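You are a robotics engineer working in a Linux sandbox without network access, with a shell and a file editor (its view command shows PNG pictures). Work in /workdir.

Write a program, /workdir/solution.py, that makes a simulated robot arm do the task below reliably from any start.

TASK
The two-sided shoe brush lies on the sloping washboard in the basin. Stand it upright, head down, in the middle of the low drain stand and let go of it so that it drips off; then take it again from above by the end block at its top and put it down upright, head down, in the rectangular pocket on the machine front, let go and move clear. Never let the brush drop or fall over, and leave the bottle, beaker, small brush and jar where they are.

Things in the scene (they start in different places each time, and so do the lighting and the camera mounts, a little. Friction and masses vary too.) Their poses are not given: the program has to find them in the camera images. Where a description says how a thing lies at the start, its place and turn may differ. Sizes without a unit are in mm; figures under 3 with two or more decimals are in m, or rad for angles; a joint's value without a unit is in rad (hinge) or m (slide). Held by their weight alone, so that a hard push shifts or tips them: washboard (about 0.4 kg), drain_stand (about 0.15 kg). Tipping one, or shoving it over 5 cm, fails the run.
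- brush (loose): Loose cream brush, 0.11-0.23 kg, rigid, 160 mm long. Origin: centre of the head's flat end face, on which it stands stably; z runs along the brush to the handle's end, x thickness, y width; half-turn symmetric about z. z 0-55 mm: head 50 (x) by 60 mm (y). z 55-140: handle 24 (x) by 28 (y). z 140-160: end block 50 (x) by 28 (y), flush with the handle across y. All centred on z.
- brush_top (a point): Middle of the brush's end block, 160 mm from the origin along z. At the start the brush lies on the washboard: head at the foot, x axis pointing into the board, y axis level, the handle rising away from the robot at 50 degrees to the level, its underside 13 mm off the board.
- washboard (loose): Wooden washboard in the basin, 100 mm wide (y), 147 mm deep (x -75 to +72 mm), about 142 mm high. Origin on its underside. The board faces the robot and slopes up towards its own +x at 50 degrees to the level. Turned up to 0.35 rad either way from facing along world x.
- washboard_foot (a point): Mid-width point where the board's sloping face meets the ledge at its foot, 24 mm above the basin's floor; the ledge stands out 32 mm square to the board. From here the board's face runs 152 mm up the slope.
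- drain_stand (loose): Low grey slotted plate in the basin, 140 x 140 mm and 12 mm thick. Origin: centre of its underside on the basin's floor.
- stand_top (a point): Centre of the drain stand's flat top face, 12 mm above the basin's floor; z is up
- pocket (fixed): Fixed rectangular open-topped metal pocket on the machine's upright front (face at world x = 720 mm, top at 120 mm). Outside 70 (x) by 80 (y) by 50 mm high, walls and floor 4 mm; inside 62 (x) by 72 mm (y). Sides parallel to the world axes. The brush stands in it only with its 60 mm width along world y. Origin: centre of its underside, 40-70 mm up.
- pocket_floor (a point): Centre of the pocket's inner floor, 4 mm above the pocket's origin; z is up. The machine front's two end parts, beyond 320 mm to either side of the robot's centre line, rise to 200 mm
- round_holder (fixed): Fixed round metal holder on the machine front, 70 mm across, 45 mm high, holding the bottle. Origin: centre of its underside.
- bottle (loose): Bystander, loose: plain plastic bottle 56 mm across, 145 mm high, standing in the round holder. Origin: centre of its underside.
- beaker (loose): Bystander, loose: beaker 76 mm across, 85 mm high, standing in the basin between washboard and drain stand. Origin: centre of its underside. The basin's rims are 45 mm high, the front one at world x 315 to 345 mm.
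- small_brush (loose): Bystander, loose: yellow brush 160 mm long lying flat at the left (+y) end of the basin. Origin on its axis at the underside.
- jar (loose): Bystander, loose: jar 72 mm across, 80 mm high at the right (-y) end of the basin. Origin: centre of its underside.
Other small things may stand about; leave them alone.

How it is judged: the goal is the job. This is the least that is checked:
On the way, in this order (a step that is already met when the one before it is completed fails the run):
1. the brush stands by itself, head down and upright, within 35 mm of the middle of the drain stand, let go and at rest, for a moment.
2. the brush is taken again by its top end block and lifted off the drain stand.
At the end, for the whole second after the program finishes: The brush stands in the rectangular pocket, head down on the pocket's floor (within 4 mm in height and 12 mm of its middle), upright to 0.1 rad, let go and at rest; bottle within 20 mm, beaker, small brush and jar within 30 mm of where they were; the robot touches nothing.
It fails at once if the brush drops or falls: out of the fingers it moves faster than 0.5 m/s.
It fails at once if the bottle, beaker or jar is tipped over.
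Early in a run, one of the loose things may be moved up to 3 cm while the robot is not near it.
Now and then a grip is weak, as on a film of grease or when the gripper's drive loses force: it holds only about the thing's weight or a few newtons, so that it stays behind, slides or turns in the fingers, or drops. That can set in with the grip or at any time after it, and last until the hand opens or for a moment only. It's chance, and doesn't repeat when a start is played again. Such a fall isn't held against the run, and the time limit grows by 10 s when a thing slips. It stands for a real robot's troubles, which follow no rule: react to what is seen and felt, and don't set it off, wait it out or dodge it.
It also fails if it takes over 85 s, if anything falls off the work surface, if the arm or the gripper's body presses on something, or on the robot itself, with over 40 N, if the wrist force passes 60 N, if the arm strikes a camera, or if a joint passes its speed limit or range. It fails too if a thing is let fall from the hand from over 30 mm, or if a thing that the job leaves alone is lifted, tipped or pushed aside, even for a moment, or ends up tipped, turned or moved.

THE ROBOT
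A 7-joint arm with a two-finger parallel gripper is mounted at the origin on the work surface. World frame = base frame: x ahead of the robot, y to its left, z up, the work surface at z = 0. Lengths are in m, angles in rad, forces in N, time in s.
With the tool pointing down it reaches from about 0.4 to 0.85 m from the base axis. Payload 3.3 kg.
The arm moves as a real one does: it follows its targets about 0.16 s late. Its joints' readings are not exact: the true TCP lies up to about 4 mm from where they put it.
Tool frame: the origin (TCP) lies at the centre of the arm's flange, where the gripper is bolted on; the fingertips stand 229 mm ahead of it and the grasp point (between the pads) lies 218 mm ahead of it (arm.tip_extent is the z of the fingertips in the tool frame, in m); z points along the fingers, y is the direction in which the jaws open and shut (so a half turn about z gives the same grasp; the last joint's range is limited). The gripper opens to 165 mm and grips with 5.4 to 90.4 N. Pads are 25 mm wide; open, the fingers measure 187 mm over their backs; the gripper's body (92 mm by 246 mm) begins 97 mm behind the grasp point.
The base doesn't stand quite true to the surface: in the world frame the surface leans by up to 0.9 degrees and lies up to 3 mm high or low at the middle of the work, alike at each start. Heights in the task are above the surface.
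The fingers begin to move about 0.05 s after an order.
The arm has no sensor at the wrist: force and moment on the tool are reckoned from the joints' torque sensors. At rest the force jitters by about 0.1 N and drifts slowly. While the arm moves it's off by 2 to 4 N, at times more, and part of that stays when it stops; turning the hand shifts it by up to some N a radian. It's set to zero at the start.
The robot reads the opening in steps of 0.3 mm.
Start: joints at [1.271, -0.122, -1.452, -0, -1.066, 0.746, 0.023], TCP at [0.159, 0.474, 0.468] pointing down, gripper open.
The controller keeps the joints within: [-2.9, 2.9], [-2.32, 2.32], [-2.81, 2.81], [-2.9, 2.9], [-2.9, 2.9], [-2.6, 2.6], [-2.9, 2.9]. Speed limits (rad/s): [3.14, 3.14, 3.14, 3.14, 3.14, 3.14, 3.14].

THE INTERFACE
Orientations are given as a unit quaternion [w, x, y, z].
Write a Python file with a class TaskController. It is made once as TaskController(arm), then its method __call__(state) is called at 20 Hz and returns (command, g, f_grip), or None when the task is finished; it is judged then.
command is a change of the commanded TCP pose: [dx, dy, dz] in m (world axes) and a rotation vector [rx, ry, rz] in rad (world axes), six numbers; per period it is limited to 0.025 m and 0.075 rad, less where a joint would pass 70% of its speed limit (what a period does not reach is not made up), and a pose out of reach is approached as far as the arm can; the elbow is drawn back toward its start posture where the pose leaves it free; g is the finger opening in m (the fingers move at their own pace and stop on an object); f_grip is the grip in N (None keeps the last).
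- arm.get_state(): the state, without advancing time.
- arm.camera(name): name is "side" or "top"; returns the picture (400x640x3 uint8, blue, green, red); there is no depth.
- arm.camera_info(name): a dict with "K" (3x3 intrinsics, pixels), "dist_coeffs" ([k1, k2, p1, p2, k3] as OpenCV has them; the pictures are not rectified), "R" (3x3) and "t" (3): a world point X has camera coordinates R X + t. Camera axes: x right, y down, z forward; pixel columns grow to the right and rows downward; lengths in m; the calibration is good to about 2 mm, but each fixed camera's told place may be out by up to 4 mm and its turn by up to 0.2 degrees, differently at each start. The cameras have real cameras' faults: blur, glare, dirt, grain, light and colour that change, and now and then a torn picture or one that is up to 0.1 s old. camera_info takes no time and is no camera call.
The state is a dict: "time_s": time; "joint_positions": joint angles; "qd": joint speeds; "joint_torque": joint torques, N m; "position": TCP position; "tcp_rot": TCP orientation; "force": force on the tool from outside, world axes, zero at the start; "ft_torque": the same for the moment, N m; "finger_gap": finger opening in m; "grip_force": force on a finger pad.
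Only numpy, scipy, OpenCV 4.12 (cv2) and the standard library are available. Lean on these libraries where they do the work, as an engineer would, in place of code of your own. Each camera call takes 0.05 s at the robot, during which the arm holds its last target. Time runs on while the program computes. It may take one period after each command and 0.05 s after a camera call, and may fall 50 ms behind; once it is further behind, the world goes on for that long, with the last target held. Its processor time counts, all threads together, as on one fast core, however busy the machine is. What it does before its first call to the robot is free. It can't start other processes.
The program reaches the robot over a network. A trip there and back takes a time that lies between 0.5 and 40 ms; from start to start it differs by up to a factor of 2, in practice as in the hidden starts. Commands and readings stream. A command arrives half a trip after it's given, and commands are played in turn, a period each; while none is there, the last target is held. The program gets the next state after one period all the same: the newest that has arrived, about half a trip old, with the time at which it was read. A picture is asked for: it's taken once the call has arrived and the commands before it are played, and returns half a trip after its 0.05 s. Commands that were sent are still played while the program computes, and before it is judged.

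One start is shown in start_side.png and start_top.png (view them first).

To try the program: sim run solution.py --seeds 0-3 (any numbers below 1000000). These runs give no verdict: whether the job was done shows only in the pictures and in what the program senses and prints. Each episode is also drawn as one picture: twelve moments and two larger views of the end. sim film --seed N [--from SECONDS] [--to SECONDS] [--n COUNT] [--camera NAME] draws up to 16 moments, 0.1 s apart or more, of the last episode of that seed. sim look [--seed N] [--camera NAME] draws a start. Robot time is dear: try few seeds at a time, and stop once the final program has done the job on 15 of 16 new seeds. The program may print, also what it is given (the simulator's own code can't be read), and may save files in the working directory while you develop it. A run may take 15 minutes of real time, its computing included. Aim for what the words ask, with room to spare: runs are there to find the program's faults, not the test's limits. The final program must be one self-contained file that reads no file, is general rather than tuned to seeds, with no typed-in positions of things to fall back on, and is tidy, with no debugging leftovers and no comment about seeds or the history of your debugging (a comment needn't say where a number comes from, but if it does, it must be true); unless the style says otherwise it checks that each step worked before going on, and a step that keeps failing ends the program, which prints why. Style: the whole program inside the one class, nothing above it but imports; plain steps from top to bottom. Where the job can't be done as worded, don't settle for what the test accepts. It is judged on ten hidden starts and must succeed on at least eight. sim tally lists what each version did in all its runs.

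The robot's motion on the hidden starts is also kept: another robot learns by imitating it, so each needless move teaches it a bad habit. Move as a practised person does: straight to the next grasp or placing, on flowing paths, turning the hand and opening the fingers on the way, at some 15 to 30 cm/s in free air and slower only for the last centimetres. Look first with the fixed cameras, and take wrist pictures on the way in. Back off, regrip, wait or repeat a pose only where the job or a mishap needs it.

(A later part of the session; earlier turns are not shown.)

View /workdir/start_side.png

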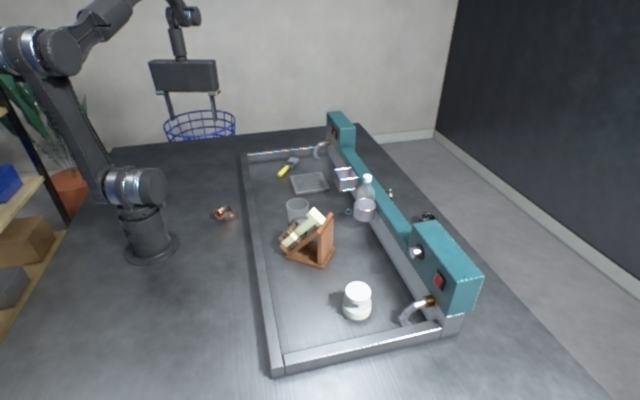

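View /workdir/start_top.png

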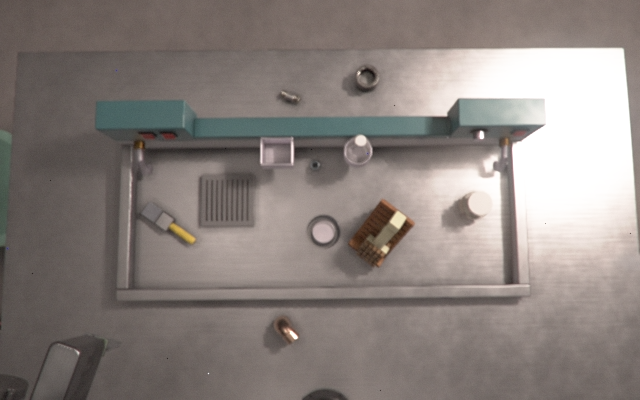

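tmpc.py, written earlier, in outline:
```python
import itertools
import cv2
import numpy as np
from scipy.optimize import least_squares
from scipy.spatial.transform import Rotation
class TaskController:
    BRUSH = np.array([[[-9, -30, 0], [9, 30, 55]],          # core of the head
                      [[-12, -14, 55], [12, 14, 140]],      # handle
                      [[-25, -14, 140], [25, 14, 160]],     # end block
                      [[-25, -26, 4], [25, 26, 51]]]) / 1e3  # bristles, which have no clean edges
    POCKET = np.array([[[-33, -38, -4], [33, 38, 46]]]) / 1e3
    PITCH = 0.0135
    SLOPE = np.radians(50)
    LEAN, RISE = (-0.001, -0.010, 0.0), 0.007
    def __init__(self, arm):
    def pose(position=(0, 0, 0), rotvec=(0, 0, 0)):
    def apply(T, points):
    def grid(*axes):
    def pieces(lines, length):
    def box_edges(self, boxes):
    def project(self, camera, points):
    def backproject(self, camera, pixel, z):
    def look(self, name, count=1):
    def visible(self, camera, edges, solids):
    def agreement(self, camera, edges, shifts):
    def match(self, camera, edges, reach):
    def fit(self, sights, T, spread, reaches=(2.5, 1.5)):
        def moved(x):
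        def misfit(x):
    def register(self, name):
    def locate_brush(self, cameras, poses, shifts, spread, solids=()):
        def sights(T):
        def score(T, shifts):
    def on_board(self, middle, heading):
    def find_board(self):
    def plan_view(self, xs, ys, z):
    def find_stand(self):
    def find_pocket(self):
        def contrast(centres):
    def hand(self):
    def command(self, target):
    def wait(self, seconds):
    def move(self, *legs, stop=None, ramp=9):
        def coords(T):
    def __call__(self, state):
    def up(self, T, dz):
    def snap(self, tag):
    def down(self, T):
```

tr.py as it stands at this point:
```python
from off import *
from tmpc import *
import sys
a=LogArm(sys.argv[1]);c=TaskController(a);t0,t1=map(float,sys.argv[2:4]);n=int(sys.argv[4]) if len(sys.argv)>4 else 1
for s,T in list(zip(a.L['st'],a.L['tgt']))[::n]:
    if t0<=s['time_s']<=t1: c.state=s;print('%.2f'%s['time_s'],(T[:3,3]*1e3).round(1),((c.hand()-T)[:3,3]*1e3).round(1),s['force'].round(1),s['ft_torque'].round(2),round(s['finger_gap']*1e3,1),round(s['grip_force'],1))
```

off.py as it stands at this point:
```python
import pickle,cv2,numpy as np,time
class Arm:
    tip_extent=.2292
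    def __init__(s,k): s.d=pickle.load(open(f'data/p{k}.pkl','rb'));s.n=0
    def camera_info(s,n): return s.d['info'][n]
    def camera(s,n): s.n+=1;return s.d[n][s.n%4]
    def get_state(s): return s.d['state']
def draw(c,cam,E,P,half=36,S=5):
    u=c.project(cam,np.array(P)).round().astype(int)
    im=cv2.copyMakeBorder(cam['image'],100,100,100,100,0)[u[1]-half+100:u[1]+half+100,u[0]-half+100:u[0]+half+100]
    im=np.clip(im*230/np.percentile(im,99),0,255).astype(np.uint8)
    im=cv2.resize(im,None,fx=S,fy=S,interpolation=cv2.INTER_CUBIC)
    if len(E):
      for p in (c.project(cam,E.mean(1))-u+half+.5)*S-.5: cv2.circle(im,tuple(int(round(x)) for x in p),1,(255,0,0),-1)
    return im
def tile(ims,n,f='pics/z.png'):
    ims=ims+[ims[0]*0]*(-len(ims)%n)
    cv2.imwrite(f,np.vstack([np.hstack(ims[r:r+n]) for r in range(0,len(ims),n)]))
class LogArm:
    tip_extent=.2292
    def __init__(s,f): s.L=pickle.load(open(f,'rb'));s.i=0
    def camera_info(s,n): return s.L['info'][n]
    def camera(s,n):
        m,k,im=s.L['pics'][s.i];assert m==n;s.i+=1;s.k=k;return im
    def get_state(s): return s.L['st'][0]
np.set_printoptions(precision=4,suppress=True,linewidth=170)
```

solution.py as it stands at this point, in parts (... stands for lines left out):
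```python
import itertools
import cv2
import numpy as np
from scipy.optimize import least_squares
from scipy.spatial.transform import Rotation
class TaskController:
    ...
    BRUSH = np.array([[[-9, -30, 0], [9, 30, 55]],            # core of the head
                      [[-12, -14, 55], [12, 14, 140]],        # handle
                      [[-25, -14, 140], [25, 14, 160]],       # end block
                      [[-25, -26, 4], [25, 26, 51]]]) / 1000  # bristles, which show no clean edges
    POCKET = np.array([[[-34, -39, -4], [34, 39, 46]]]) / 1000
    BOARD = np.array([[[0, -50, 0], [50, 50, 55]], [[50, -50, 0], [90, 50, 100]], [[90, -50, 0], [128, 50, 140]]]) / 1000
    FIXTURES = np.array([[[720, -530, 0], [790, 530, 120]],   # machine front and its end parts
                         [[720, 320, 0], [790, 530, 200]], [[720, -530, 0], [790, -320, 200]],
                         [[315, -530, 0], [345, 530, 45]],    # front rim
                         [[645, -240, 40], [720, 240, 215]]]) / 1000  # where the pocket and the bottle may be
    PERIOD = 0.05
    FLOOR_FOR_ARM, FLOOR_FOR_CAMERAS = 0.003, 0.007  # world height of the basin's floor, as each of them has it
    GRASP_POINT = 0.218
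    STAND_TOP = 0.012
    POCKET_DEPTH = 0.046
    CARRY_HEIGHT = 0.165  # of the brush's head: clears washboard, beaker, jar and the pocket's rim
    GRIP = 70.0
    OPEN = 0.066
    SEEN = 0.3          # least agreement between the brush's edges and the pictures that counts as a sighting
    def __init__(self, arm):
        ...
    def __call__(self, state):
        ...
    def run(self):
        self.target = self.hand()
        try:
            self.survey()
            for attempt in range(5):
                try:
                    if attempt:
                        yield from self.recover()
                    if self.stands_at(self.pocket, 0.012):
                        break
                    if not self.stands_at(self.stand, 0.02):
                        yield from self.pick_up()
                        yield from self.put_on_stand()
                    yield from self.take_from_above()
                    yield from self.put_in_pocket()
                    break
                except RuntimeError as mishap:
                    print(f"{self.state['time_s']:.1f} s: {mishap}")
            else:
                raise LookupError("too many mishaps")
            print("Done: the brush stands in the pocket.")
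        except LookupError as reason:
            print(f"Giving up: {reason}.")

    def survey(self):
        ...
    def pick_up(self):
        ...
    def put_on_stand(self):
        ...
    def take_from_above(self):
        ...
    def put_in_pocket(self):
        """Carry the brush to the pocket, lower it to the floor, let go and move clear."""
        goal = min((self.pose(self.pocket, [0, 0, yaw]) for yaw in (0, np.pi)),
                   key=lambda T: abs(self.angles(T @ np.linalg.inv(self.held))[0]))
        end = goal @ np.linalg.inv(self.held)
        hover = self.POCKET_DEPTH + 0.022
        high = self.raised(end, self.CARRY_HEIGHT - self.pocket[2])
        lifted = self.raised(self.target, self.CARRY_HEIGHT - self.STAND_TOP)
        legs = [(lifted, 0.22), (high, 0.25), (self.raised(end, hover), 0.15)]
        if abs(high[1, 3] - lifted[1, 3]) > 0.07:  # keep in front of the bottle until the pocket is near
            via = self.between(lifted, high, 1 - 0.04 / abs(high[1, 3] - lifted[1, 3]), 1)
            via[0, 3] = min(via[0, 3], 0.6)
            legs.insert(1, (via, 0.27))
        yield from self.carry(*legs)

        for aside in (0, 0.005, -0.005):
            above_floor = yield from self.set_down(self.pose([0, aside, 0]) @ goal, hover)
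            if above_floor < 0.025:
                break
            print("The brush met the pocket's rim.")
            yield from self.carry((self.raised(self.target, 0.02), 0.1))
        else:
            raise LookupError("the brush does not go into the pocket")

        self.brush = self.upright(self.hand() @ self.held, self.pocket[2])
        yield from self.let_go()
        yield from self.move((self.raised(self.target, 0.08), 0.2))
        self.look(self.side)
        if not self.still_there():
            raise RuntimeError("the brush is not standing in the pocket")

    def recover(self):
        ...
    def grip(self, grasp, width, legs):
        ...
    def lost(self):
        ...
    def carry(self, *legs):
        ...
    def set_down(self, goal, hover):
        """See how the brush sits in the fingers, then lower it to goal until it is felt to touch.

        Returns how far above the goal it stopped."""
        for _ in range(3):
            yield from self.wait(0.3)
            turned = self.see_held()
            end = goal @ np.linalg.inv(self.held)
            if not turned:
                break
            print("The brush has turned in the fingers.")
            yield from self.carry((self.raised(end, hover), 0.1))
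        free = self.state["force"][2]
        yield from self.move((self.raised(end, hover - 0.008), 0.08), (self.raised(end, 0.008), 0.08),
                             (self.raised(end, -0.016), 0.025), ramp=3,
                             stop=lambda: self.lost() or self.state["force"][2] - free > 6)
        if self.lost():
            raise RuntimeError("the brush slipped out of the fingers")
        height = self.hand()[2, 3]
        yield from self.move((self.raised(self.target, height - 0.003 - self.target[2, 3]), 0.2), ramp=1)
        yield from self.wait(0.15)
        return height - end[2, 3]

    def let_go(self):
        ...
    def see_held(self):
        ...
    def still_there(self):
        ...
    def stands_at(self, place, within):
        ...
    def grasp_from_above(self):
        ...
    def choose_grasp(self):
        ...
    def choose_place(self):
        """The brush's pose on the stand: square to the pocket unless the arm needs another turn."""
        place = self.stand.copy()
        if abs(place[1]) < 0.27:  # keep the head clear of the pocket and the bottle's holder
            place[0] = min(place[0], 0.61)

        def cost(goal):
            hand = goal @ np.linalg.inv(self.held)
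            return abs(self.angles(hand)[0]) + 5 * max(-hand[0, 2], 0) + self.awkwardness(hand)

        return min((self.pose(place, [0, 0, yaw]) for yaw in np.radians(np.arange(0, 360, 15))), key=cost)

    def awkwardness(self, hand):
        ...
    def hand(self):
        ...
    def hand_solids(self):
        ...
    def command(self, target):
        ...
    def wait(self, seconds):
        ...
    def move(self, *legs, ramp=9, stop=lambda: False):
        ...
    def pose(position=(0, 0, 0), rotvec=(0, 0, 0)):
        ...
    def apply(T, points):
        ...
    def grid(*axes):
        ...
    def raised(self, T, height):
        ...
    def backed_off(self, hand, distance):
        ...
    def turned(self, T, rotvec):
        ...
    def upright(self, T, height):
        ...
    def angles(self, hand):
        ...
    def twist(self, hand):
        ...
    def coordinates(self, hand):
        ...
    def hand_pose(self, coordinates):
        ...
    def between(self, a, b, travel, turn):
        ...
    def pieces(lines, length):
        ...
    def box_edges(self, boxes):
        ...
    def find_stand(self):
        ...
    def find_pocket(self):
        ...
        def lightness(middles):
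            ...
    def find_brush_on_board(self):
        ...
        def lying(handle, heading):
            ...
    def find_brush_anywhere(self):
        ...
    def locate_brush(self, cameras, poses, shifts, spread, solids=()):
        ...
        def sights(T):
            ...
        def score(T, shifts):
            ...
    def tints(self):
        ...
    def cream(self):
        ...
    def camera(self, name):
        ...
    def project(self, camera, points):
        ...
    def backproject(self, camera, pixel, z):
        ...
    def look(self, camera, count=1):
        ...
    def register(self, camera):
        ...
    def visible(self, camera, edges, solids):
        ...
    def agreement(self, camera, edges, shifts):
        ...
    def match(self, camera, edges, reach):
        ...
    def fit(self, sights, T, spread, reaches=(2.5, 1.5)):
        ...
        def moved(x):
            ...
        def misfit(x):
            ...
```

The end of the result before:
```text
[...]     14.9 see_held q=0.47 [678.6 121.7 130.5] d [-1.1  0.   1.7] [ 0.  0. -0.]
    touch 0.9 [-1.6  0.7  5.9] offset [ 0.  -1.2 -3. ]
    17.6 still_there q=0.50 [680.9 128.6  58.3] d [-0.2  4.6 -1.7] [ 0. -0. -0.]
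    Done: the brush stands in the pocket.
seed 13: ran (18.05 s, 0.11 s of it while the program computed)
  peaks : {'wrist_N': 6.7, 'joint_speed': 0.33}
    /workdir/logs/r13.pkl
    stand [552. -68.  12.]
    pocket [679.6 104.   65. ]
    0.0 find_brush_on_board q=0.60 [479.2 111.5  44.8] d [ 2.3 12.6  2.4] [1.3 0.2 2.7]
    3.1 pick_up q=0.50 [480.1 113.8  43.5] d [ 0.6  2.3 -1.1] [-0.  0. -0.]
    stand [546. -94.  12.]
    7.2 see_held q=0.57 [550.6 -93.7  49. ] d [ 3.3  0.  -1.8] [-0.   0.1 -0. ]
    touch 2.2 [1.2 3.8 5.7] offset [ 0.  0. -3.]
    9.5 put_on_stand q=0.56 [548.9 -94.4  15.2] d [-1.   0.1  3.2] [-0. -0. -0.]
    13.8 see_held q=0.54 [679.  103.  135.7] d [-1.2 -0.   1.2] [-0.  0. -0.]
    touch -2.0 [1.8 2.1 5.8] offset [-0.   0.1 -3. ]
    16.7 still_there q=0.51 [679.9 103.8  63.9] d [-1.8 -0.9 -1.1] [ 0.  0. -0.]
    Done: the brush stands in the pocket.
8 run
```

```bash
cd /workdir; python3 - <<'E'
s=open('solution.py').read()
s=s.replace("""        self.brush = self.upright(self.hand() @ self.held, self.pocket[2])
""","""        self.pocket[2] += above_floor
        self.brush = self.upright(self.hand() @ self.held, self.pocket[2])
""").replace("self.raised(end, -0.016)","self.raised(end, -0.022)").replace("stands_at(self.stand, 0.02)","stands_at(self.stand, 0.028)")
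s=s.replace("place[0] = min(place[0], 0.61)","place[0] -= np.clip(place[0] - 0.61, 0, 0.025)")
open('solution.py','w').write(s)
E
cat > inj.py <<'E'

_Logged = TaskController
class TaskController(_Logged):
    n=0; k=None
    def carry(s,*legs):
        s.n+=1
        if s.n==WHICH: s.k=0; s.at=np.random.default_rng().integers(*WHEN); print('inject at',s.at)
        yield from _Logged.carry(s,*legs)
    def __call__(s,st):
        r=_Logged.__call__(s,st)
        if r is not None and s.k is not None:
            s.k+=1
            if s.at<=s.k<s.at+LEN: r=(r[0],0.034,r[2]) if MODE=='drop' else (r[0],r[1],5.4)
        return r
E
mk(){ (cat solution.py logw.py inj.py; echo "MODE,WHICH,WHEN,LEN=$1") > dev.py; }; mk "'drop',1,(10,45),6"
sim run dev.py --seeds 14-17 | grep -v -e printed | sed 's/(forces.*limit)//'
```

```text
seed 14: ran (32.91 s, 1.14 s of it while the program computed)
  peaks : {'wrist_N': 11.43, 'joint_speed': 0.69}
    /workdir/logs/r15.pkl
    stand [ 572. -284.   12.]
    pocket [678.8 122.1  62. ]
    0.0 find_brush_on_board q=0.58 [480.9 225.8  41.6] d [ 1.5 -7.6 -0.8] [ 1.4  0.4 18.6]
    2.8 pick_up q=0.46 [480.7 229.1  41.7] d [-0.3  3.2  0.3] [-0.  -0.1 -4.5]
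    stand [ 592. -290.   12.]
    inject at 35
    6.5 s: the brush slipped out of the fingers
    7.2 still_there q=0.02 [472.8 233.9  39.5] d [-8.2  8.  -1.9] [ 0.  0. -0.]
    9.1 find_brush_anywhere q=0.58 [580.5 -82.9  28.9] d [-46.5  84.2 -47.1] [ 0.8 -0.1 60.8]
    9.1 find_brush_anywhere q=0.58 [580.7 -83.   29.3] d [ 0.2 -0.1  0.4] [ 0.  -0.3 -0.1]
    stand [ 592. -292.   12.]
    14.2 pick_up q=0.46 [581.  -82.6  29.6] d [0.3 0.4 0.3] [-0.  0.  0.]
    stand [ 602. -292.   12.]
    20.7 see_held q=0.57 [ 603.4 -292.2   47.8] d [ 1.3 -0.  -3.1] [-0.  -0.1  0. ]
    20.7 see_held q=0.57 [ 603.8 -292.2   47.8] d [ 1.7 -0.  -3.1] [-0.  -0.3  0. ]
    touch 0.1 [-0.5  2.   7.6] offset [ 0.  0. -3.]
    23.1 put_on_stand q=0.63 [ 601.9 -295.7   13.7] d [-1.9 -3.3  1.7] [-0. -0. -0.]
    28.7 see_held q=0.55 [677.2 120.9 134.2] d [-0.4  0.   2.2] [-0.  -0.2  0. ]
    28.7 see_held q=0.55 [678.1 120.9 134.3] d [0.5 0.  2.2] [-0.  -0.8  0. ]
    touch 0.6 [-2.7  0.   7.5] offset [ 0.  -3.3 -3. ]
    31.5 still_there q=0.54 [680.2 124.8  61. ] d [ 0.4  2.3 -1.6] [ 0. -0. -0.]
    Done: the brush stands in the pocket.
seed 15: stopped at 14.27 s: the arm or the gripper's body pressed on something with over 40 N (gripper body/arm wrist3 on machine_c9) (14.27 s, 1.19 s of it while the program computed)
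  peaks : {'wrist_N': 40.9, 'joint_speed': 0.69}
    /workdir/logs/r14.pkl
    stand [600. 228.  12.]
    pocket [ 679.2 -129.    75. ]
    0.0 find_brush_on_board q=0.64 [467.  -13.5  44. ] d [15.4 33.8  1.6] [ -0.7   0.  -28. ]
    3.5 pick_up q=0.59 [467.1 -11.4  42.9] d [ 0.4  2.1 -1.3] [-0.1 -0.  -0. ]
    stand [620. 244.  12.]
    inject at 40
    7.4 s: the brush slipped out of the fingers
    8.1 still_there q=0.07 [458.2 -16.5  44.3] d [-8.5 -3.1  0.1] [ 0.  0. -0.]
    10.1 find_brush_anywhere q=0.51 [615.  303.4  73.1] d [-132.6 -108.7   -2.9] [-74.8  70.6 -99.9]
    10.1 find_brush_anywhere q=0.51 [614.9 302.8  74. ] d [-0.2 -0.5  0.9] [-0.1 -0.3  0.2]
    stand [620. 230.  12.]
seed 16: ran (50.09 s, 4.79 s of it while the program computed)
  peaks : {'wrist_N': 28.76, 'joint_speed': 0.7}
    /workdir/logs/r17.pkl
    stand [ 508. -302.   12.]
    pocket [679.2 193.5  77. ]
    0.0 find_brush_on_board q=0.59 [508.3  -6.1  42.2] d [  4.5 -12.2  -0.2] [-0.4  0.   1.6]
    3.6 pick_up q=0.48 [509.8  -0.2  41.5] d [ 1.5  5.9 -0.6] [-0.1 -0.2 -4.5]
    stand [ 502. -318.   12.]
    inject at 31
    7.0 s: the brush slipped out of the fingers
    7.7 still_there q=0.04 [513.7 -15.6  41. ] d [ 5.4 -9.4 -1.2] [-0. -0.  0.]
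    9.1 find_brush_anywhere q=0.30 [ 344.6 -368.4   29.9] d [-211.3  -34.6  -46.1] [ -14.8  110.1 -130.9]
    9.1 find_brush_anywhere q=0.34 [ 344.2 -371.3   29.2] d [-0.4 -2.9 -0.7] [-3.1  0.4  1.3]
    9.1 find_brush_anywhere q=0.21 [645.3  64.8  17.5] d [-33.1  67.8 -58.5] [-75.1 -53.1  58.1]
    9.1 find_brush_anywhere q=0.16 [642.5  65.3  19. ] d [-2.8  0.5  1.5] [1.4 5.2 1.4]
    9.1 find_brush_anywhere q=0.22 [ 728.8 -402.7   -2. ] d [-54.4 -75.1 -78. ] [ 21.6  21.  -81.8]
    9.1 find_brush_anywhere q=0.22 [ 729.3 -401.    -4.2] d [ 0.5  1.7 -2.1] [ 1.4 -1.1 -0.4]
    stand [ 504. -318.   12.]
    14.3 pick_up q=0.24 [ 341.8 -388.6   29.8] d [ -2.4 -17.2   0.7] [-0. -0.  0.]
    14.3 s: the brush is not where it was
    14.7 still_there q=0.20 [ 344.  -374.2   29.4] d [-0.3 -2.9  0.3] [-0. -0. -0.]
    17.3 find_brush_anywhere q=0.26 [ 343.6 -362.    30.1] d [-212.3  -28.2  -45.9] [ -14.1  125.9 -117.3]
    17.3 find_brush_anywhere q=0.26 [ 344.  -361.    30.9] d [0.4 1.  0.8] [3.6 1.5 0.1]
    17.3 find_brush_anywhere q=0.56 [ 498.6 -313.5   57. ] d [-41.   21.1 -19. ] [-83.5 -29.8   5.5]
    17.3 find_brush_anywhere q=0.56 [ 498.7 -313.6   56.8] d [ 0.1 -0.  -0.2] [ 0.2  0.2 -0. ]
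    stand [ 504. -318.   12.]
    24.2 pick_up q=0.40 [ 499.2 -313.2   57.3] d [0.5 0.3 0.4] [ 0.   0.1 -0. ]
    stand [ 502. -318.   12.]
    31.5 see_held q=0.46 [ 502.2 -319.3   47.7] d [-0.2 -0.  -3.1] [-0.  -0.5  0. ]
    31.5 see_held q=0.48 [ 503.2 -319.3   47.6] d [ 0.8 -0.  -3.1] [-0.  -1.1  0. ]
    touch 0.0 [-1.1  0.1  6.3] offset [ 0.  0. -3.]
    34.0 put_on_stand q=0.56 [ 501.4 -320.8   13.9] d [-2.9 -1.6  1.9] [-0.  -0.1 -0. ]
    37.2 s: the fingers missed the brush
    37.7 still_there q=0.44 [ 510.  -315.8    9.2] d [ 8.6  5.  -2.8] [-0.  -0.  -0.1]
    42.7 see_held q=0.54 [679.4 198.8 153. ] d [-1.7 -0.4 10.5] [ 0.  -0.7 -0. ]
    42.7 see_held q=0.55 [681.3 198.9 153.6] d [ 0.2 -0.3 11.1] [ 0.1 -2.2 -0.1]
    touch 44.0 [-5.4 -1.5 23.5] offset [-0.  -1.6 -3. ]
    The brush met the pocket's rim.
    44.5 see_held q=0.52 [679.8 201.1 133.3] d [-0.3 -0.   0.5] [ 0.  -0.1 -0. ]
    44.5 see_held q=0.52 [680.7 201.1 133.3] d [0.6 0.  0.5] [ 0.  -0.7 -0. ]
    touch 44.4 [-5.8 -2.4 23.8] offset [-0.  -1.6 -3. ]
    The brush met the pocket's rim.
    46.2 see_held q=0.54 [680.1 205.8 134.2] d [-0.1 -0.   0.9] [ 0. -0. -0.]
    46.2 see_held q=0.54 [680.2 205.8 134.2] d [-0.1 -0.   0.9] [ 0. -0. -0.]
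    touch 1.7 [-4.8 -0.  16.7] offset [-0.  -1.6 -3. ]
    48.7 still_there q=0.51 [679.9 197.7  76.8] d [-1.5  2.1 -1.9] [ 0.  0. -0.]
    Done: the brush stands in the pocket.
seed 17: ran (33.17 s, 1.25 s of it while the program computed)
  peaks : {'wrist_N': 10.01, 'joint_speed': 0.29}
    /workdir/logs/r16.pkl
    stand [552. 186.  12.]
    pocket [680.  177.6  44. ]
    0.0 find_brush_on_board q=0.51 [ 439.5 -299.2   39.2] d [-36.5  -3.3  -3.2] [ -0.8  -0.3 -22.8]
    4.4 pick_up q=0.50 [ 438.9 -298.8   39.6] d [-0.1  0.2 -0. ] [-0.  -0.1  0. ]
    stand [552. 170.  12.]
    inject at 38
    8.1 s: the brush slipped out of the fingers
    8.8 still_there q=0.08 [ 439.5 -307.7   40.3] d [ 0.6 -8.8  0.6] [0. 0. 0.]
    10.8 find_brush_anywhere q=0.54 [589.9  29.3  26.9] d [ 26.6   1.8 -49.1] [-0.3 -0.9  0.8]
    10.8 find_brush_anywhere q=0.54 [589.9  29.3  26.9] d [ 0. -0. -0.] [-0.  0. -0.]
    stand [552. 168.  12.]
    14.8 pick_up q=0.45 [590.4  29.4  27.1] d [0.5 0.  0.2] [-0. -0. -0.]
    stand [552. 168.  12.]
    20.9 see_held q=0.49 [552.  158.2  52.7] d [  0.  -11.    5.5] [-0.  0. -0.]
    20.9 see_held q=0.51 [552.  174.4  50.9] d [0.  5.2 3.7] [10.2  0.  -0. ]
    touch 3.1 [ 0.8 -0.9  8.4] offset [ 0.  0. -3.]
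    23.2 put_on_stand q=0.58 [552.3 174.2  11.9] d [ 0.9  4.3 -0.1] [-0. -0. -0.]
    29.1 see_held q=0.54 [679.5 178.1 112.4] d [-1.7 -0.  -1.2] [ 0. -0. -0.]
    29.1 see_held q=0.54 [679.7 178.1 112.4] d [-1.5 -0.  -1.2] [ 0.  -0.1 -0. ]
    touch 2.0 [0.3 0.5 9.5] offset [ 0.9  0.  -3. ]
    31.8 still_there q=0.52 [682.  181.2  45.6] d [-0.2  2.9 -0.4] [-0. -0. -0.]
    Done: the brush stands in the pocket.
seed 14 drawn, picture: /workdir/pics/film_34_14.png
seed 15 drawn, picture: /workdir/pics/film_34_15.png
seed 16 drawn, picture: /workdir/pics/film_34_16.png
seed 17 drawn, picture: /workdir/pics/film_34_17.png
4 run
```

View /workdir/pics/film_34_15.png

View /workdir/pics/film_34_16.png

```bash
cd /workdir; sed -i 's/from tmpc/from solution/' tr.py; python3 tr.py logs/r17.pkl 34 41 3; cat > q.py <<'E'
from off import *
from solution import *
import sys
for f in sys.argv[1:]:
  a=LogArm(f);c=TaskController(a);print(f)
  for s,T in list(zip(a.L['st'],a.L['tgt']))[::25]:
    c.state=s;H=c.hand();print('%.1f'%s['time_s'],(T[:3,3]*1e3).round(),np.degrees(c.angles(T)).round(),((H-T)[:3,3]*1e3).round(),np.degrees(c.angles(H)-c.angles(T)).round(),s['joint_positions'].round(1))
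E
python3 q.py logs/r17.pkl
```

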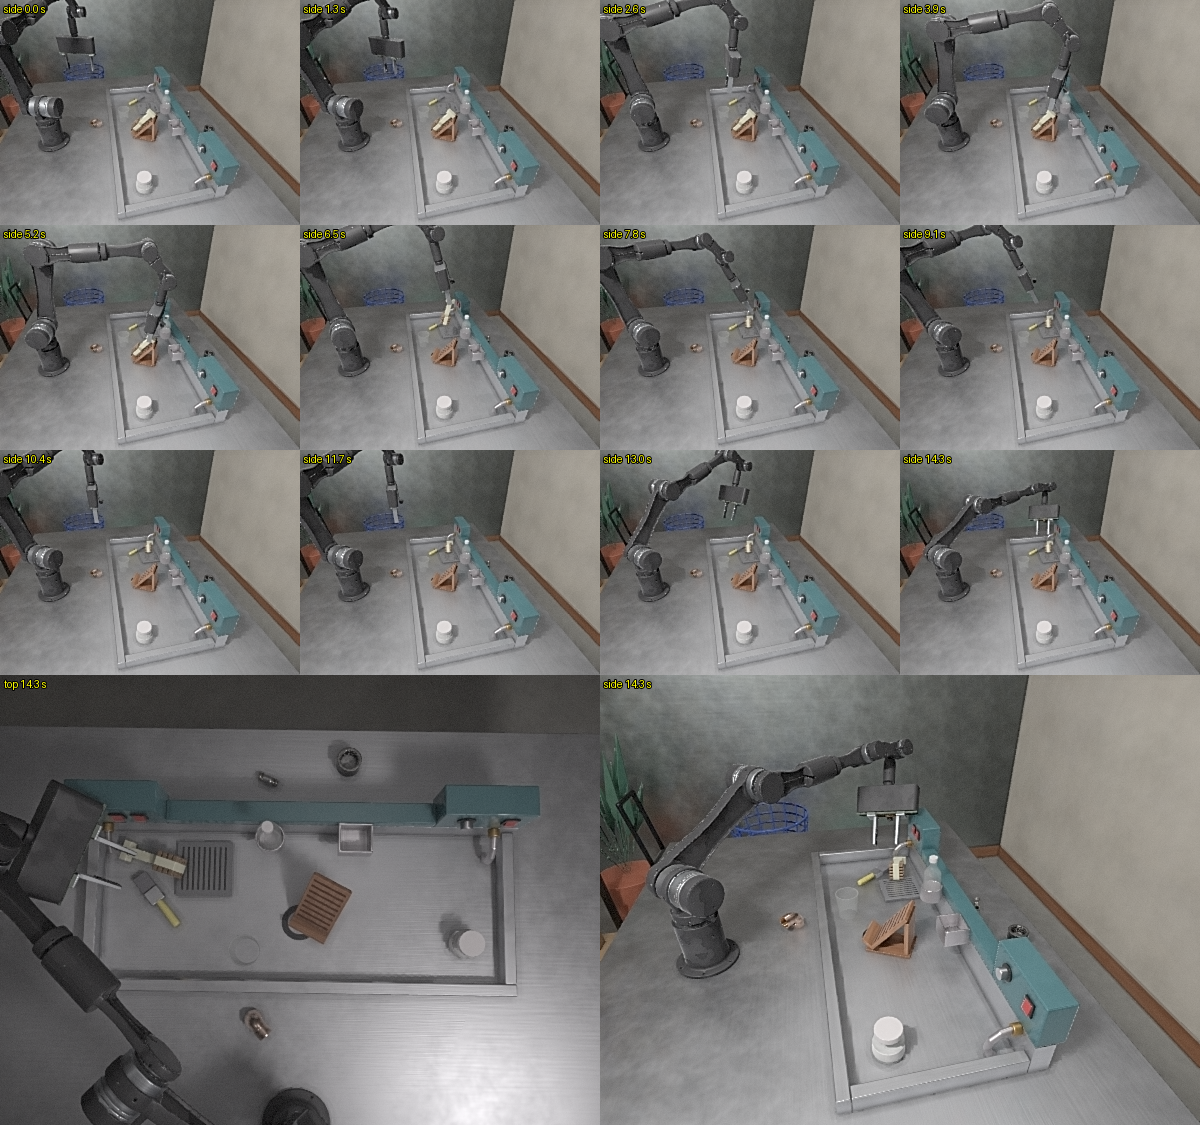

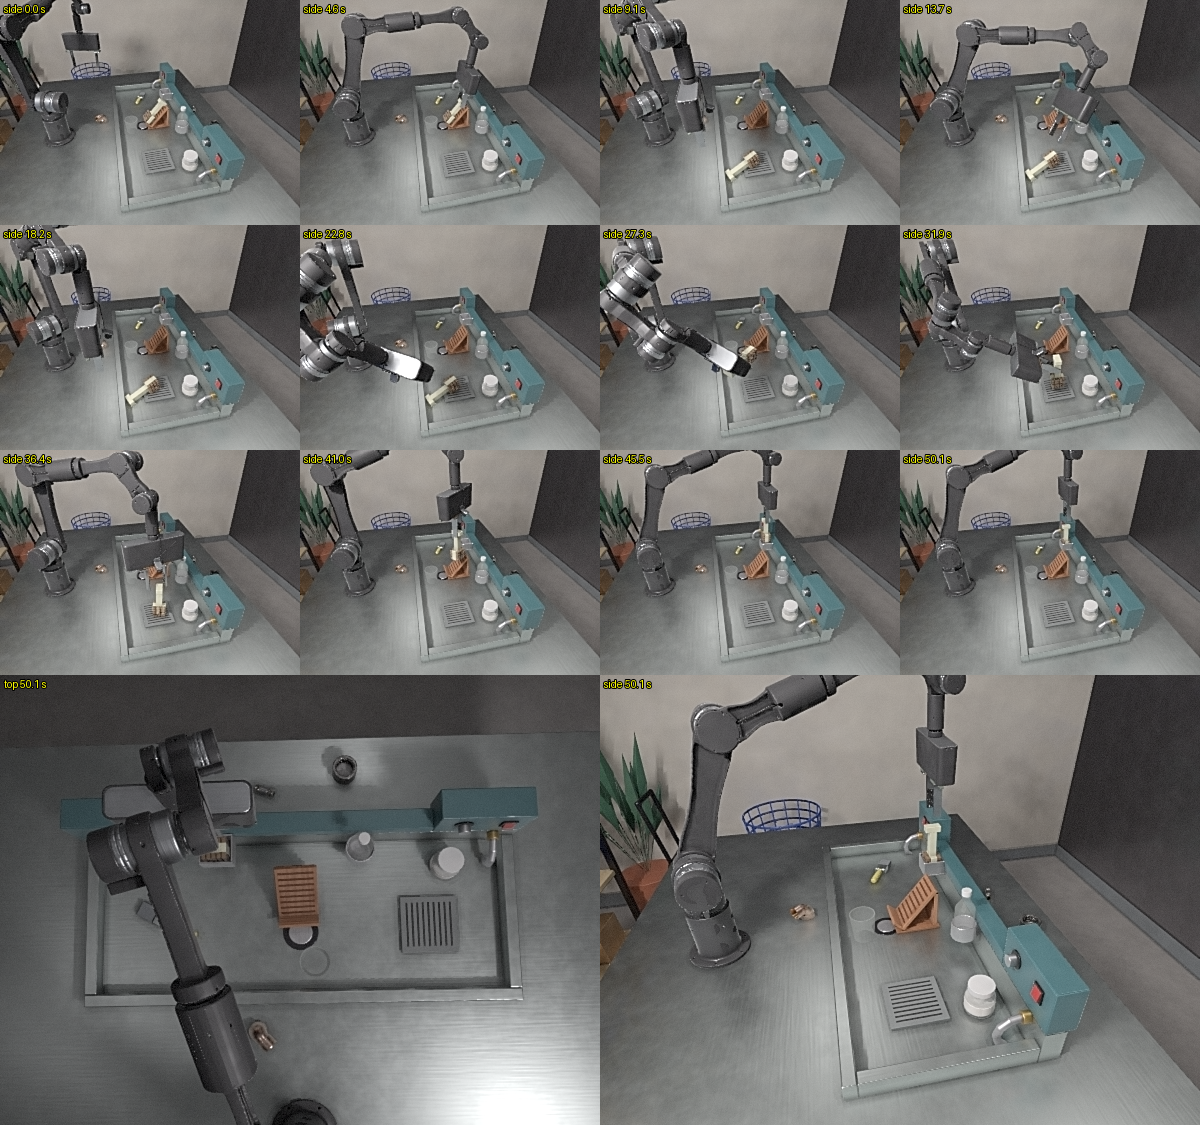

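```text
34.02 [ 456.4 -319.6  142.1] [0.3 2.5 2.4] [-1.7 -0.3 -1.1] [-0.11  1.61  0.06] 75.2 0.0
34.33 [ 457.7 -319.6  143.7] [-1.1  2.9  0.5] [-0.8  1.6 -1.3] [0.01 1.54 0.5 ] 69.0 0.0
34.48 [ 460.8 -319.7  147.6] [-5.2 -1.7 -2.8] [-1.2 -1.3 -0.9] [-0.07  1.51 -0.04] 66.2 0.0
34.62 [ 464.1 -319.8  151.8] [-6.7  3.2 -7.5] [-2.1  1.3 -1.2] [0.19 1.5  0.29] 65.9 0.0
34.77 [ 467.4 -319.9  156. ] [ -8.1   5.4 -11.6] [-1.2  1.1 -0.6] [0.28 1.36 0.3 ] 65.9 0.0
34.92 [ 470.7 -320.   160.2] [ -9.3   6.2 -12.9] [-3.1  0.9 -1.2] [0.36 1.58 0.2 ] 65.9 0.0
35.08 [ 474.  -320.1  164.4] [ -9.5   7.2 -13.1] [-2.1 -0.1 -0.3] [ 0.4   1.21 -0.04] 65.9 0.0
35.23 [ 477.3 -320.1  168.6] [ -9.1   5.4 -12.6] [-4.3  2.  -2. ] [0.69 1.8  0.48] 65.9 0.0
35.38 [ 480.6 -320.2  172.8] [ -7.3   4.9 -11.6] [-3.   0.  -2.3] [ 0.56  1.56 -0.17] 65.9 0.1
35.52 [ 483.9 -320.3  176.9] [ -6.5   3.2 -10.9] [-2.9  1.5 -0.6] [0.79 1.16 0.16] 65.9 0.1
35.67 [ 487.2 -320.4  181.1] [ -6.1   1.7 -10.6] [-2.   1.9 -0.5] [0.85 0.91 0.21] 65.9 0.1
35.83 [ 490.5 -320.5  185.3] [ -6.    0.4 -10.6] [-2.4  1.9 -0.7] [ 0.76  0.89 -0.01] 65.9 0.1
35.98 [ 493.9 -320.6  189.5] [ -6.   -0.9 -10.5] [-1.2  2.5  0.9] [0.77 0.39 0.25] 65.9 0.1
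36.12 [ 497.2 -320.7  193.7] [ -5.9  -1.7 -10.6] [-1.4  3.4 -0. ] [0.99 0.46 0.35] 65.9 0.0
36.27 [ 500.2 -320.8  195.7] [-6.  -2.7 -8.8] [-2.6  2.9 -0.8] [0.9  0.74 0.14] 65.9 0.0
36.42 [ 501.3 -320.8  184.5] [-4.6 -3.6  5.3] [ 0.6  2.6 -0.5] [0.81 0.17 0.36] 65.9 0.0
36.58 [ 501.4 -320.8  168.5] [-4.7 -6.7 17. ] [-1.9  0.6  1.3] [0.44 0.26 0.28] 65.9 0.0
36.73 [ 501.4 -320.8  164. ] [-2.3 -7.3  9.9] [-1.5  3.2  0.2] [0.74 0.35 0.23] 65.9 0.0
36.88 [ 501.4 -320.8  164. ] [-2.1 -6.9 -0.8] [-2.1  3.5 -1.5] [0.89 0.57 0.21] 65.9 0.0
37.02 [ 501.4 -320.8  164. ] [-1.6 -7.2 -3.7] [-2.9  2.9  0.4] [0.62 0.62 0.02] 65.0 0.0
37.17 [ 501.4 -320.8  164. ] [-0.5 -7.4 -4.5] [-1.   2.4  0.9] [0.46 0.43 0.07] 33.9 56.8
37.33 [ 501.4 -320.8  164. ] [-0.3 -6.2 -5.3] [-2.1  2.3 -1.3] [0.61 0.58 0.05] 41.3 0.2
37.48 [ 501.4 -320.8  164. ] [-1.1 -6.1 -5.8] [-0.7  2.1 -1.5] [0.63 0.33 0.18] 64.4 0.0
37.62 [ 501.4 -320.8  164. ] [-1.5 -7.  -5.2] [-0.3  2.3 -0.6] [0.61 0.18 0.25] 65.9 0.0
37.86 [ 501.8 -320.5  165.7] [-2.2 -7.9 -6.3] [-0.5  0.9 -0.4] [0.28 0.17 0.07] 65.9 0.0
38.01 [ 505.8 -318.2  180.3] [ -6.5 -10.1 -20.7] [-0.2  0.6 -0.8] [0.3  0.23 0.03] 65.9 0.0
38.16 [ 509.6 -316.   185.6] [-10.1 -12.2 -19.4] [-2.9  0.9 -1.5] [0.52 0.56 0.13] 65.9 0.0
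38.31 [ 509.9 -315.8  169.6] [ -4.  -10.4  10.2] [-1.9  1.   2.7] [ 0.2   0.41 -0.11] 65.9 0.0
38.46 [ 509.9 -315.8  161.5] [-0.5 -6.7 14.3] [1.9 5.  1.4] [ 0.8  -0.2   0.33] 65.9 0.0
38.61 [ 509.9 -315.8  161.2] [-1.2 -6.5  1.6] [-1.6  3.2 -0.8] [0.74 0.41 0.2 ] 65.9 0.0
38.76 [ 509.9 -315.8  161.2] [-1.3 -6.6 -3.4] [-2.3  3.3 -0.8] [0.8  0.6  0.15] 65.9 0.0
38.91 [ 509.9 -315.8  161.2] [-1.  -6.8 -4.3] [-2.4  3.3  0.3] [0.72 0.51 0.14] 45.6 0.0
39.06 [ 509.9 -315.8  162.3] [-0.8 -7.2 -5.8] [-1.2  3.   1.3] [0.85 0.33 0.23] 31.1 60.9
39.21 [ 509.9 -315.8  175.7] [ -0.9  -7.2 -19.2] [-0.7  3.3  1. ] [0.93 0.13 0.22] 31.1 60.9
39.36 [ 509.9 -315.8  205.2] [ -3.4  -6.2 -45.6] [-2.4  3.3 -5.6] [0.88 0.72 0.19] 31.1 60.8
39.51 [ 509.9 -315.8  238.2] [ -2.7  -7.3 -56. ] [-2.1  3.  -3.2] [0.73 0.52 0.16] 31.1 60.8
39.66 [ 509.9 -315.8  271.1] [ -1.6  -8.  -56.9] [-0.2  3.3 -2.1] [0.79 0.12 0.38] 31.1 60.8
39.81 [ 510.9 -311.   300.2] [ -2.5 -12.9 -52.2] [-1.6  2.7 -2.3] [0.68 0.4  0.17] 31.1 60.8
39.96 [ 515.5 -286.8  313.2] [ -7.4 -36.8 -32.3] [-1.7  2.1 -0.5] [0.46 0.36 0.06] 31.1 60.8
40.11 [ 522.9 -248.3  314.5] [-12.9 -63.2 -13.6] [-1.6  1.2 -0.1] [0.44 0.19 0.34] 31.1 60.8
40.26 [ 530.5 -208.6  314.8] [-12.1 -69.2  -5.3] [-2.   3.2 -1.6] [0.82 0.62 0.3 ] 31.1 60.8
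40.41 [ 538.1 -168.8  315. ] [-11.9 -68.9  -3.5] [-1.6  3.9 -3. ] [0.95 0.55 0.48] 31.1 60.8
40.56 [ 545.8 -129.   315.2] [-11.3 -67.9  -3.3] [-1.7  2.5 -2.3] [0.57 0.51 0.29] 31.1 60.8
40.71 [553.4 -89.2 315.4] [-11.  -66.8  -3.2] [-2.1  1.4 -2.6] [0.35 0.64 0.16] 31.1 60.8
40.86 [561.1 -49.5 315.6] [-10.7 -65.7  -3.2] [-2.5  2.1 -3. ] [0.46 0.67 0.31] 31.1 60.8
logs/r17.pkl
0.0 [159. 472. 245.] [71.  0. -0.] [-0.  0. -0.] [ 0. -0. -0.] [ 1.3 -0.1 -1.5  0.  -1.1  0.7  0. ]
1.8 [373. 251. 248.] [39.  6. -0.] [-45.  49.   1.] [ 7. -2. -0.] [ 0.8 -0.2 -1.5 -0.  -1.1  0.8 -0. ]
3.1 [608.   6. 245.] [ 3. 12. -0.] [-37.  40.   8.] [ 6. -1. -0.] [ 0.1  0.2 -1.1 -0.  -1.   1.  -0.1]
4.4 [595.  -3. 149.] [ 2. 12.  0.] [ 3.  1. 13.] [ 0. -0.  0.] [ 0.   0.3 -1.2 -0.  -0.9  0.9 -0. ]
5.7 [588. -27. 263.] [2. 4. 0.] [  7.  23. -47.] [1. 6. 0.] [ 0.   0.3 -1.1 -0.  -1.   1.  -0. ]
7.0 [ 504. -305.  297.] [  0. -27.   0.] [10. 42. 11.] [ 1.  4. -0.] [-0.7 -0.3 -1.5  0.2 -1.   0.6 -0.6]
8.3 [ 398. -339.  285.] [  0. -15.   0.] [61. 20.  7.] [ 0. -7. -0.] [-0.8 -0.3 -1.6  0.3 -1.   0.6 -0.8]
12.7 [ 362. -353.  250.] [ 2. 15. -6.] [-60. -17.  14.] [ -1. -10.   4.] [-0.8 -0.1 -1.4 -0.1 -1.1  0.8 -0.8]
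14.0 [ 477. -326.   82.] [  5.  37. -16.] [ 7.  4. 40.] [ 0. -0.  0.] [-0.2  0.5 -1.2 -0.5 -1.   1.  -0.5]
15.4 [ 526. -297.  144.] [  5.  37. -16.] [-25. -14. -35.] [ 0. -0.  0.] [-0.2  0.6 -1.1 -0.5 -0.9  1.  -0.4]
16.6 [ 377. -341.  251.] [ 2. 13. -6.] [62. 23. -9.] [ 1.  7. -3.] [-0.4  0.2 -1.2 -0.3 -1.   1.  -0.5]
20.4 [ 278. -380.  264.] [-20.   6.  -0.] [-5.  1.  4.] [11. -4.  0.] [-0.9 -0.2 -1.4 -0.  -1.1  0.8 -0.8]
21.6 [ 304. -382.  245.] [-81.  26.  -1.] [-3.  0.  3.] [12. -4.  0.] [-1.   0.2 -1.2  0.1 -1.1  1.1  0.3]
22.9 [ 330. -383.  225.] [-142.   46.   -2.] [-6. -1.  1.] [12. -4.  0.] [-1.4  0.2 -1.4  0.6 -1.1  1.   1.1]
24.1 [ 365. -371.   73.] [-159.   51.   -3.] [-4. -1. 18.] [ 0. -0.  0.] [-1.5  0.1 -1.9  0.8 -1.   0.6  1.1]
25.4 [ 411. -350.   32.] [-159.   51.   -3.] [-1.  0.  0.] [ 0. -0.  0.] [-1.4  0.1 -1.9  0.9 -0.9  0.5  1.1]
26.8 [ 412. -350.  188.] [-154.   48.   -2.] [ -3.  -1. -28.] [-4.  3.  0.] [-1.4 -0.  -1.8  0.8 -1.   0.6  1.3]
28.0 [ 424. -346.  256.] [-101.   12.   -2.] [ -7.  -1. -11.] [-10.   7.  -0.] [-0.9  0.1 -1.2  0.3 -1.1  0.9  1.1]
29.3 [ 463. -331.  263.] [-47. -24.  -1.] [-12.   0.   2.] [-10.   7.  -0.] [-0.5 -0.2 -1.6 -0.2 -1.   0.6  0.5]
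30.5 [ 500. -318.  229.] [ -0. -55.  -0.] [-6.  3. 32.] [-4.  3. -0.] [-1.2 -0.6 -2.1  0.8 -0.9  0.3 -1.2]
31.9 [ 501. -318.  122.] [ -0. -54.   0.] [ 0.  0. 20.] [ 0. -1. -0.] [-1.2 -0.4 -2.3  1.  -0.8  0.3 -1.6]
33.1 [ 501. -318.  110.] [ -0. -54.   0.] [0. 1. 0.] [-0. -0.  0.] [-1.2 -0.4 -2.3  1.  -0.8  0.3 -1.7]
34.5 [ 462. -320.  149.] [-11. -48.   0.] [-6. -1. -4.] [ 9. -5. -0.] [-1.3 -0.5 -2.3  1.  -0.9  0.3 -1.6]
35.8 [ 489. -320.  184.] [-66. -14.   0.] [ -6.   1. -11.] [12. -7.  1.] [-0.4 -0.3 -1.8 -0.2 -1.   0.3  0.5]
37.0 [ 501. -321.  164.] [-90.   0.   0.] [-2. -7. -4.] [ 2. -2.  2.] [-0.6  0.1 -1.4 -0.  -1.   0.6  1. ]
38.4 [ 510. -316.  165.] [-90.  -0.   0.] [-3. -9. 15.] [ 2. -2.  2.] [-0.5  0.1 -1.4 -0.  -1.   0.7  1. ]
39.6 [ 510. -316.  260.] [-90.  -0.   0.] [ -2.  -8. -57.] [ 2. -1.  2.] [-0.5  0.1 -1.3 -0.  -1.   0.7  1. ]
40.9 [561. -49. 316.] [-39.  -0.   0.] [-11. -66.  -3.] [-10.  -2.   2.] [-0.2  0.  -1.2  0.  -1.   0.8  0.7]
42.1 [679. 193. 302.] [-0.  0.  0.] [-29.  -7.  10.] [ 2. -2.  2.] [ 0.3  0.3 -0.9  0.  -0.9  1.   0.3]
43.4 [682. 193. 259.] [0. 1. 0.] [-1.  6.  3.] [ 2. -2.  2.] [ 0.3  0.4 -0.9  0.  -0.8  1.   0.3]
44.8 [683. 198. 271.] [0. 1. 0.] [-3. -0.  3.] [ 2. -2.  2.] [ 0.3  0.4 -0.9  0.  -0.8  1.   0.3]
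46.0 [683. 198. 279.] [0. 1. 0.] [-2.  5. -6.] [ 2. -2.  2.] [ 0.3  0.4 -0.9  0.  -0.8  1.   0.3]
47.3 [683. 188. 218.] [0. 1. 0.] [-3.  4.  2.] [ 2. -1.  2.] [ 0.3  0.4 -1.   0.  -0.8  0.9  0.2]
48.6 [683. 188. 296.] [0. 1. 0.] [ -2.   5. -18.] [ 2. -2.  2.] [ 0.3  0.4 -0.9  0.  -0.8  1.   0.3]
```

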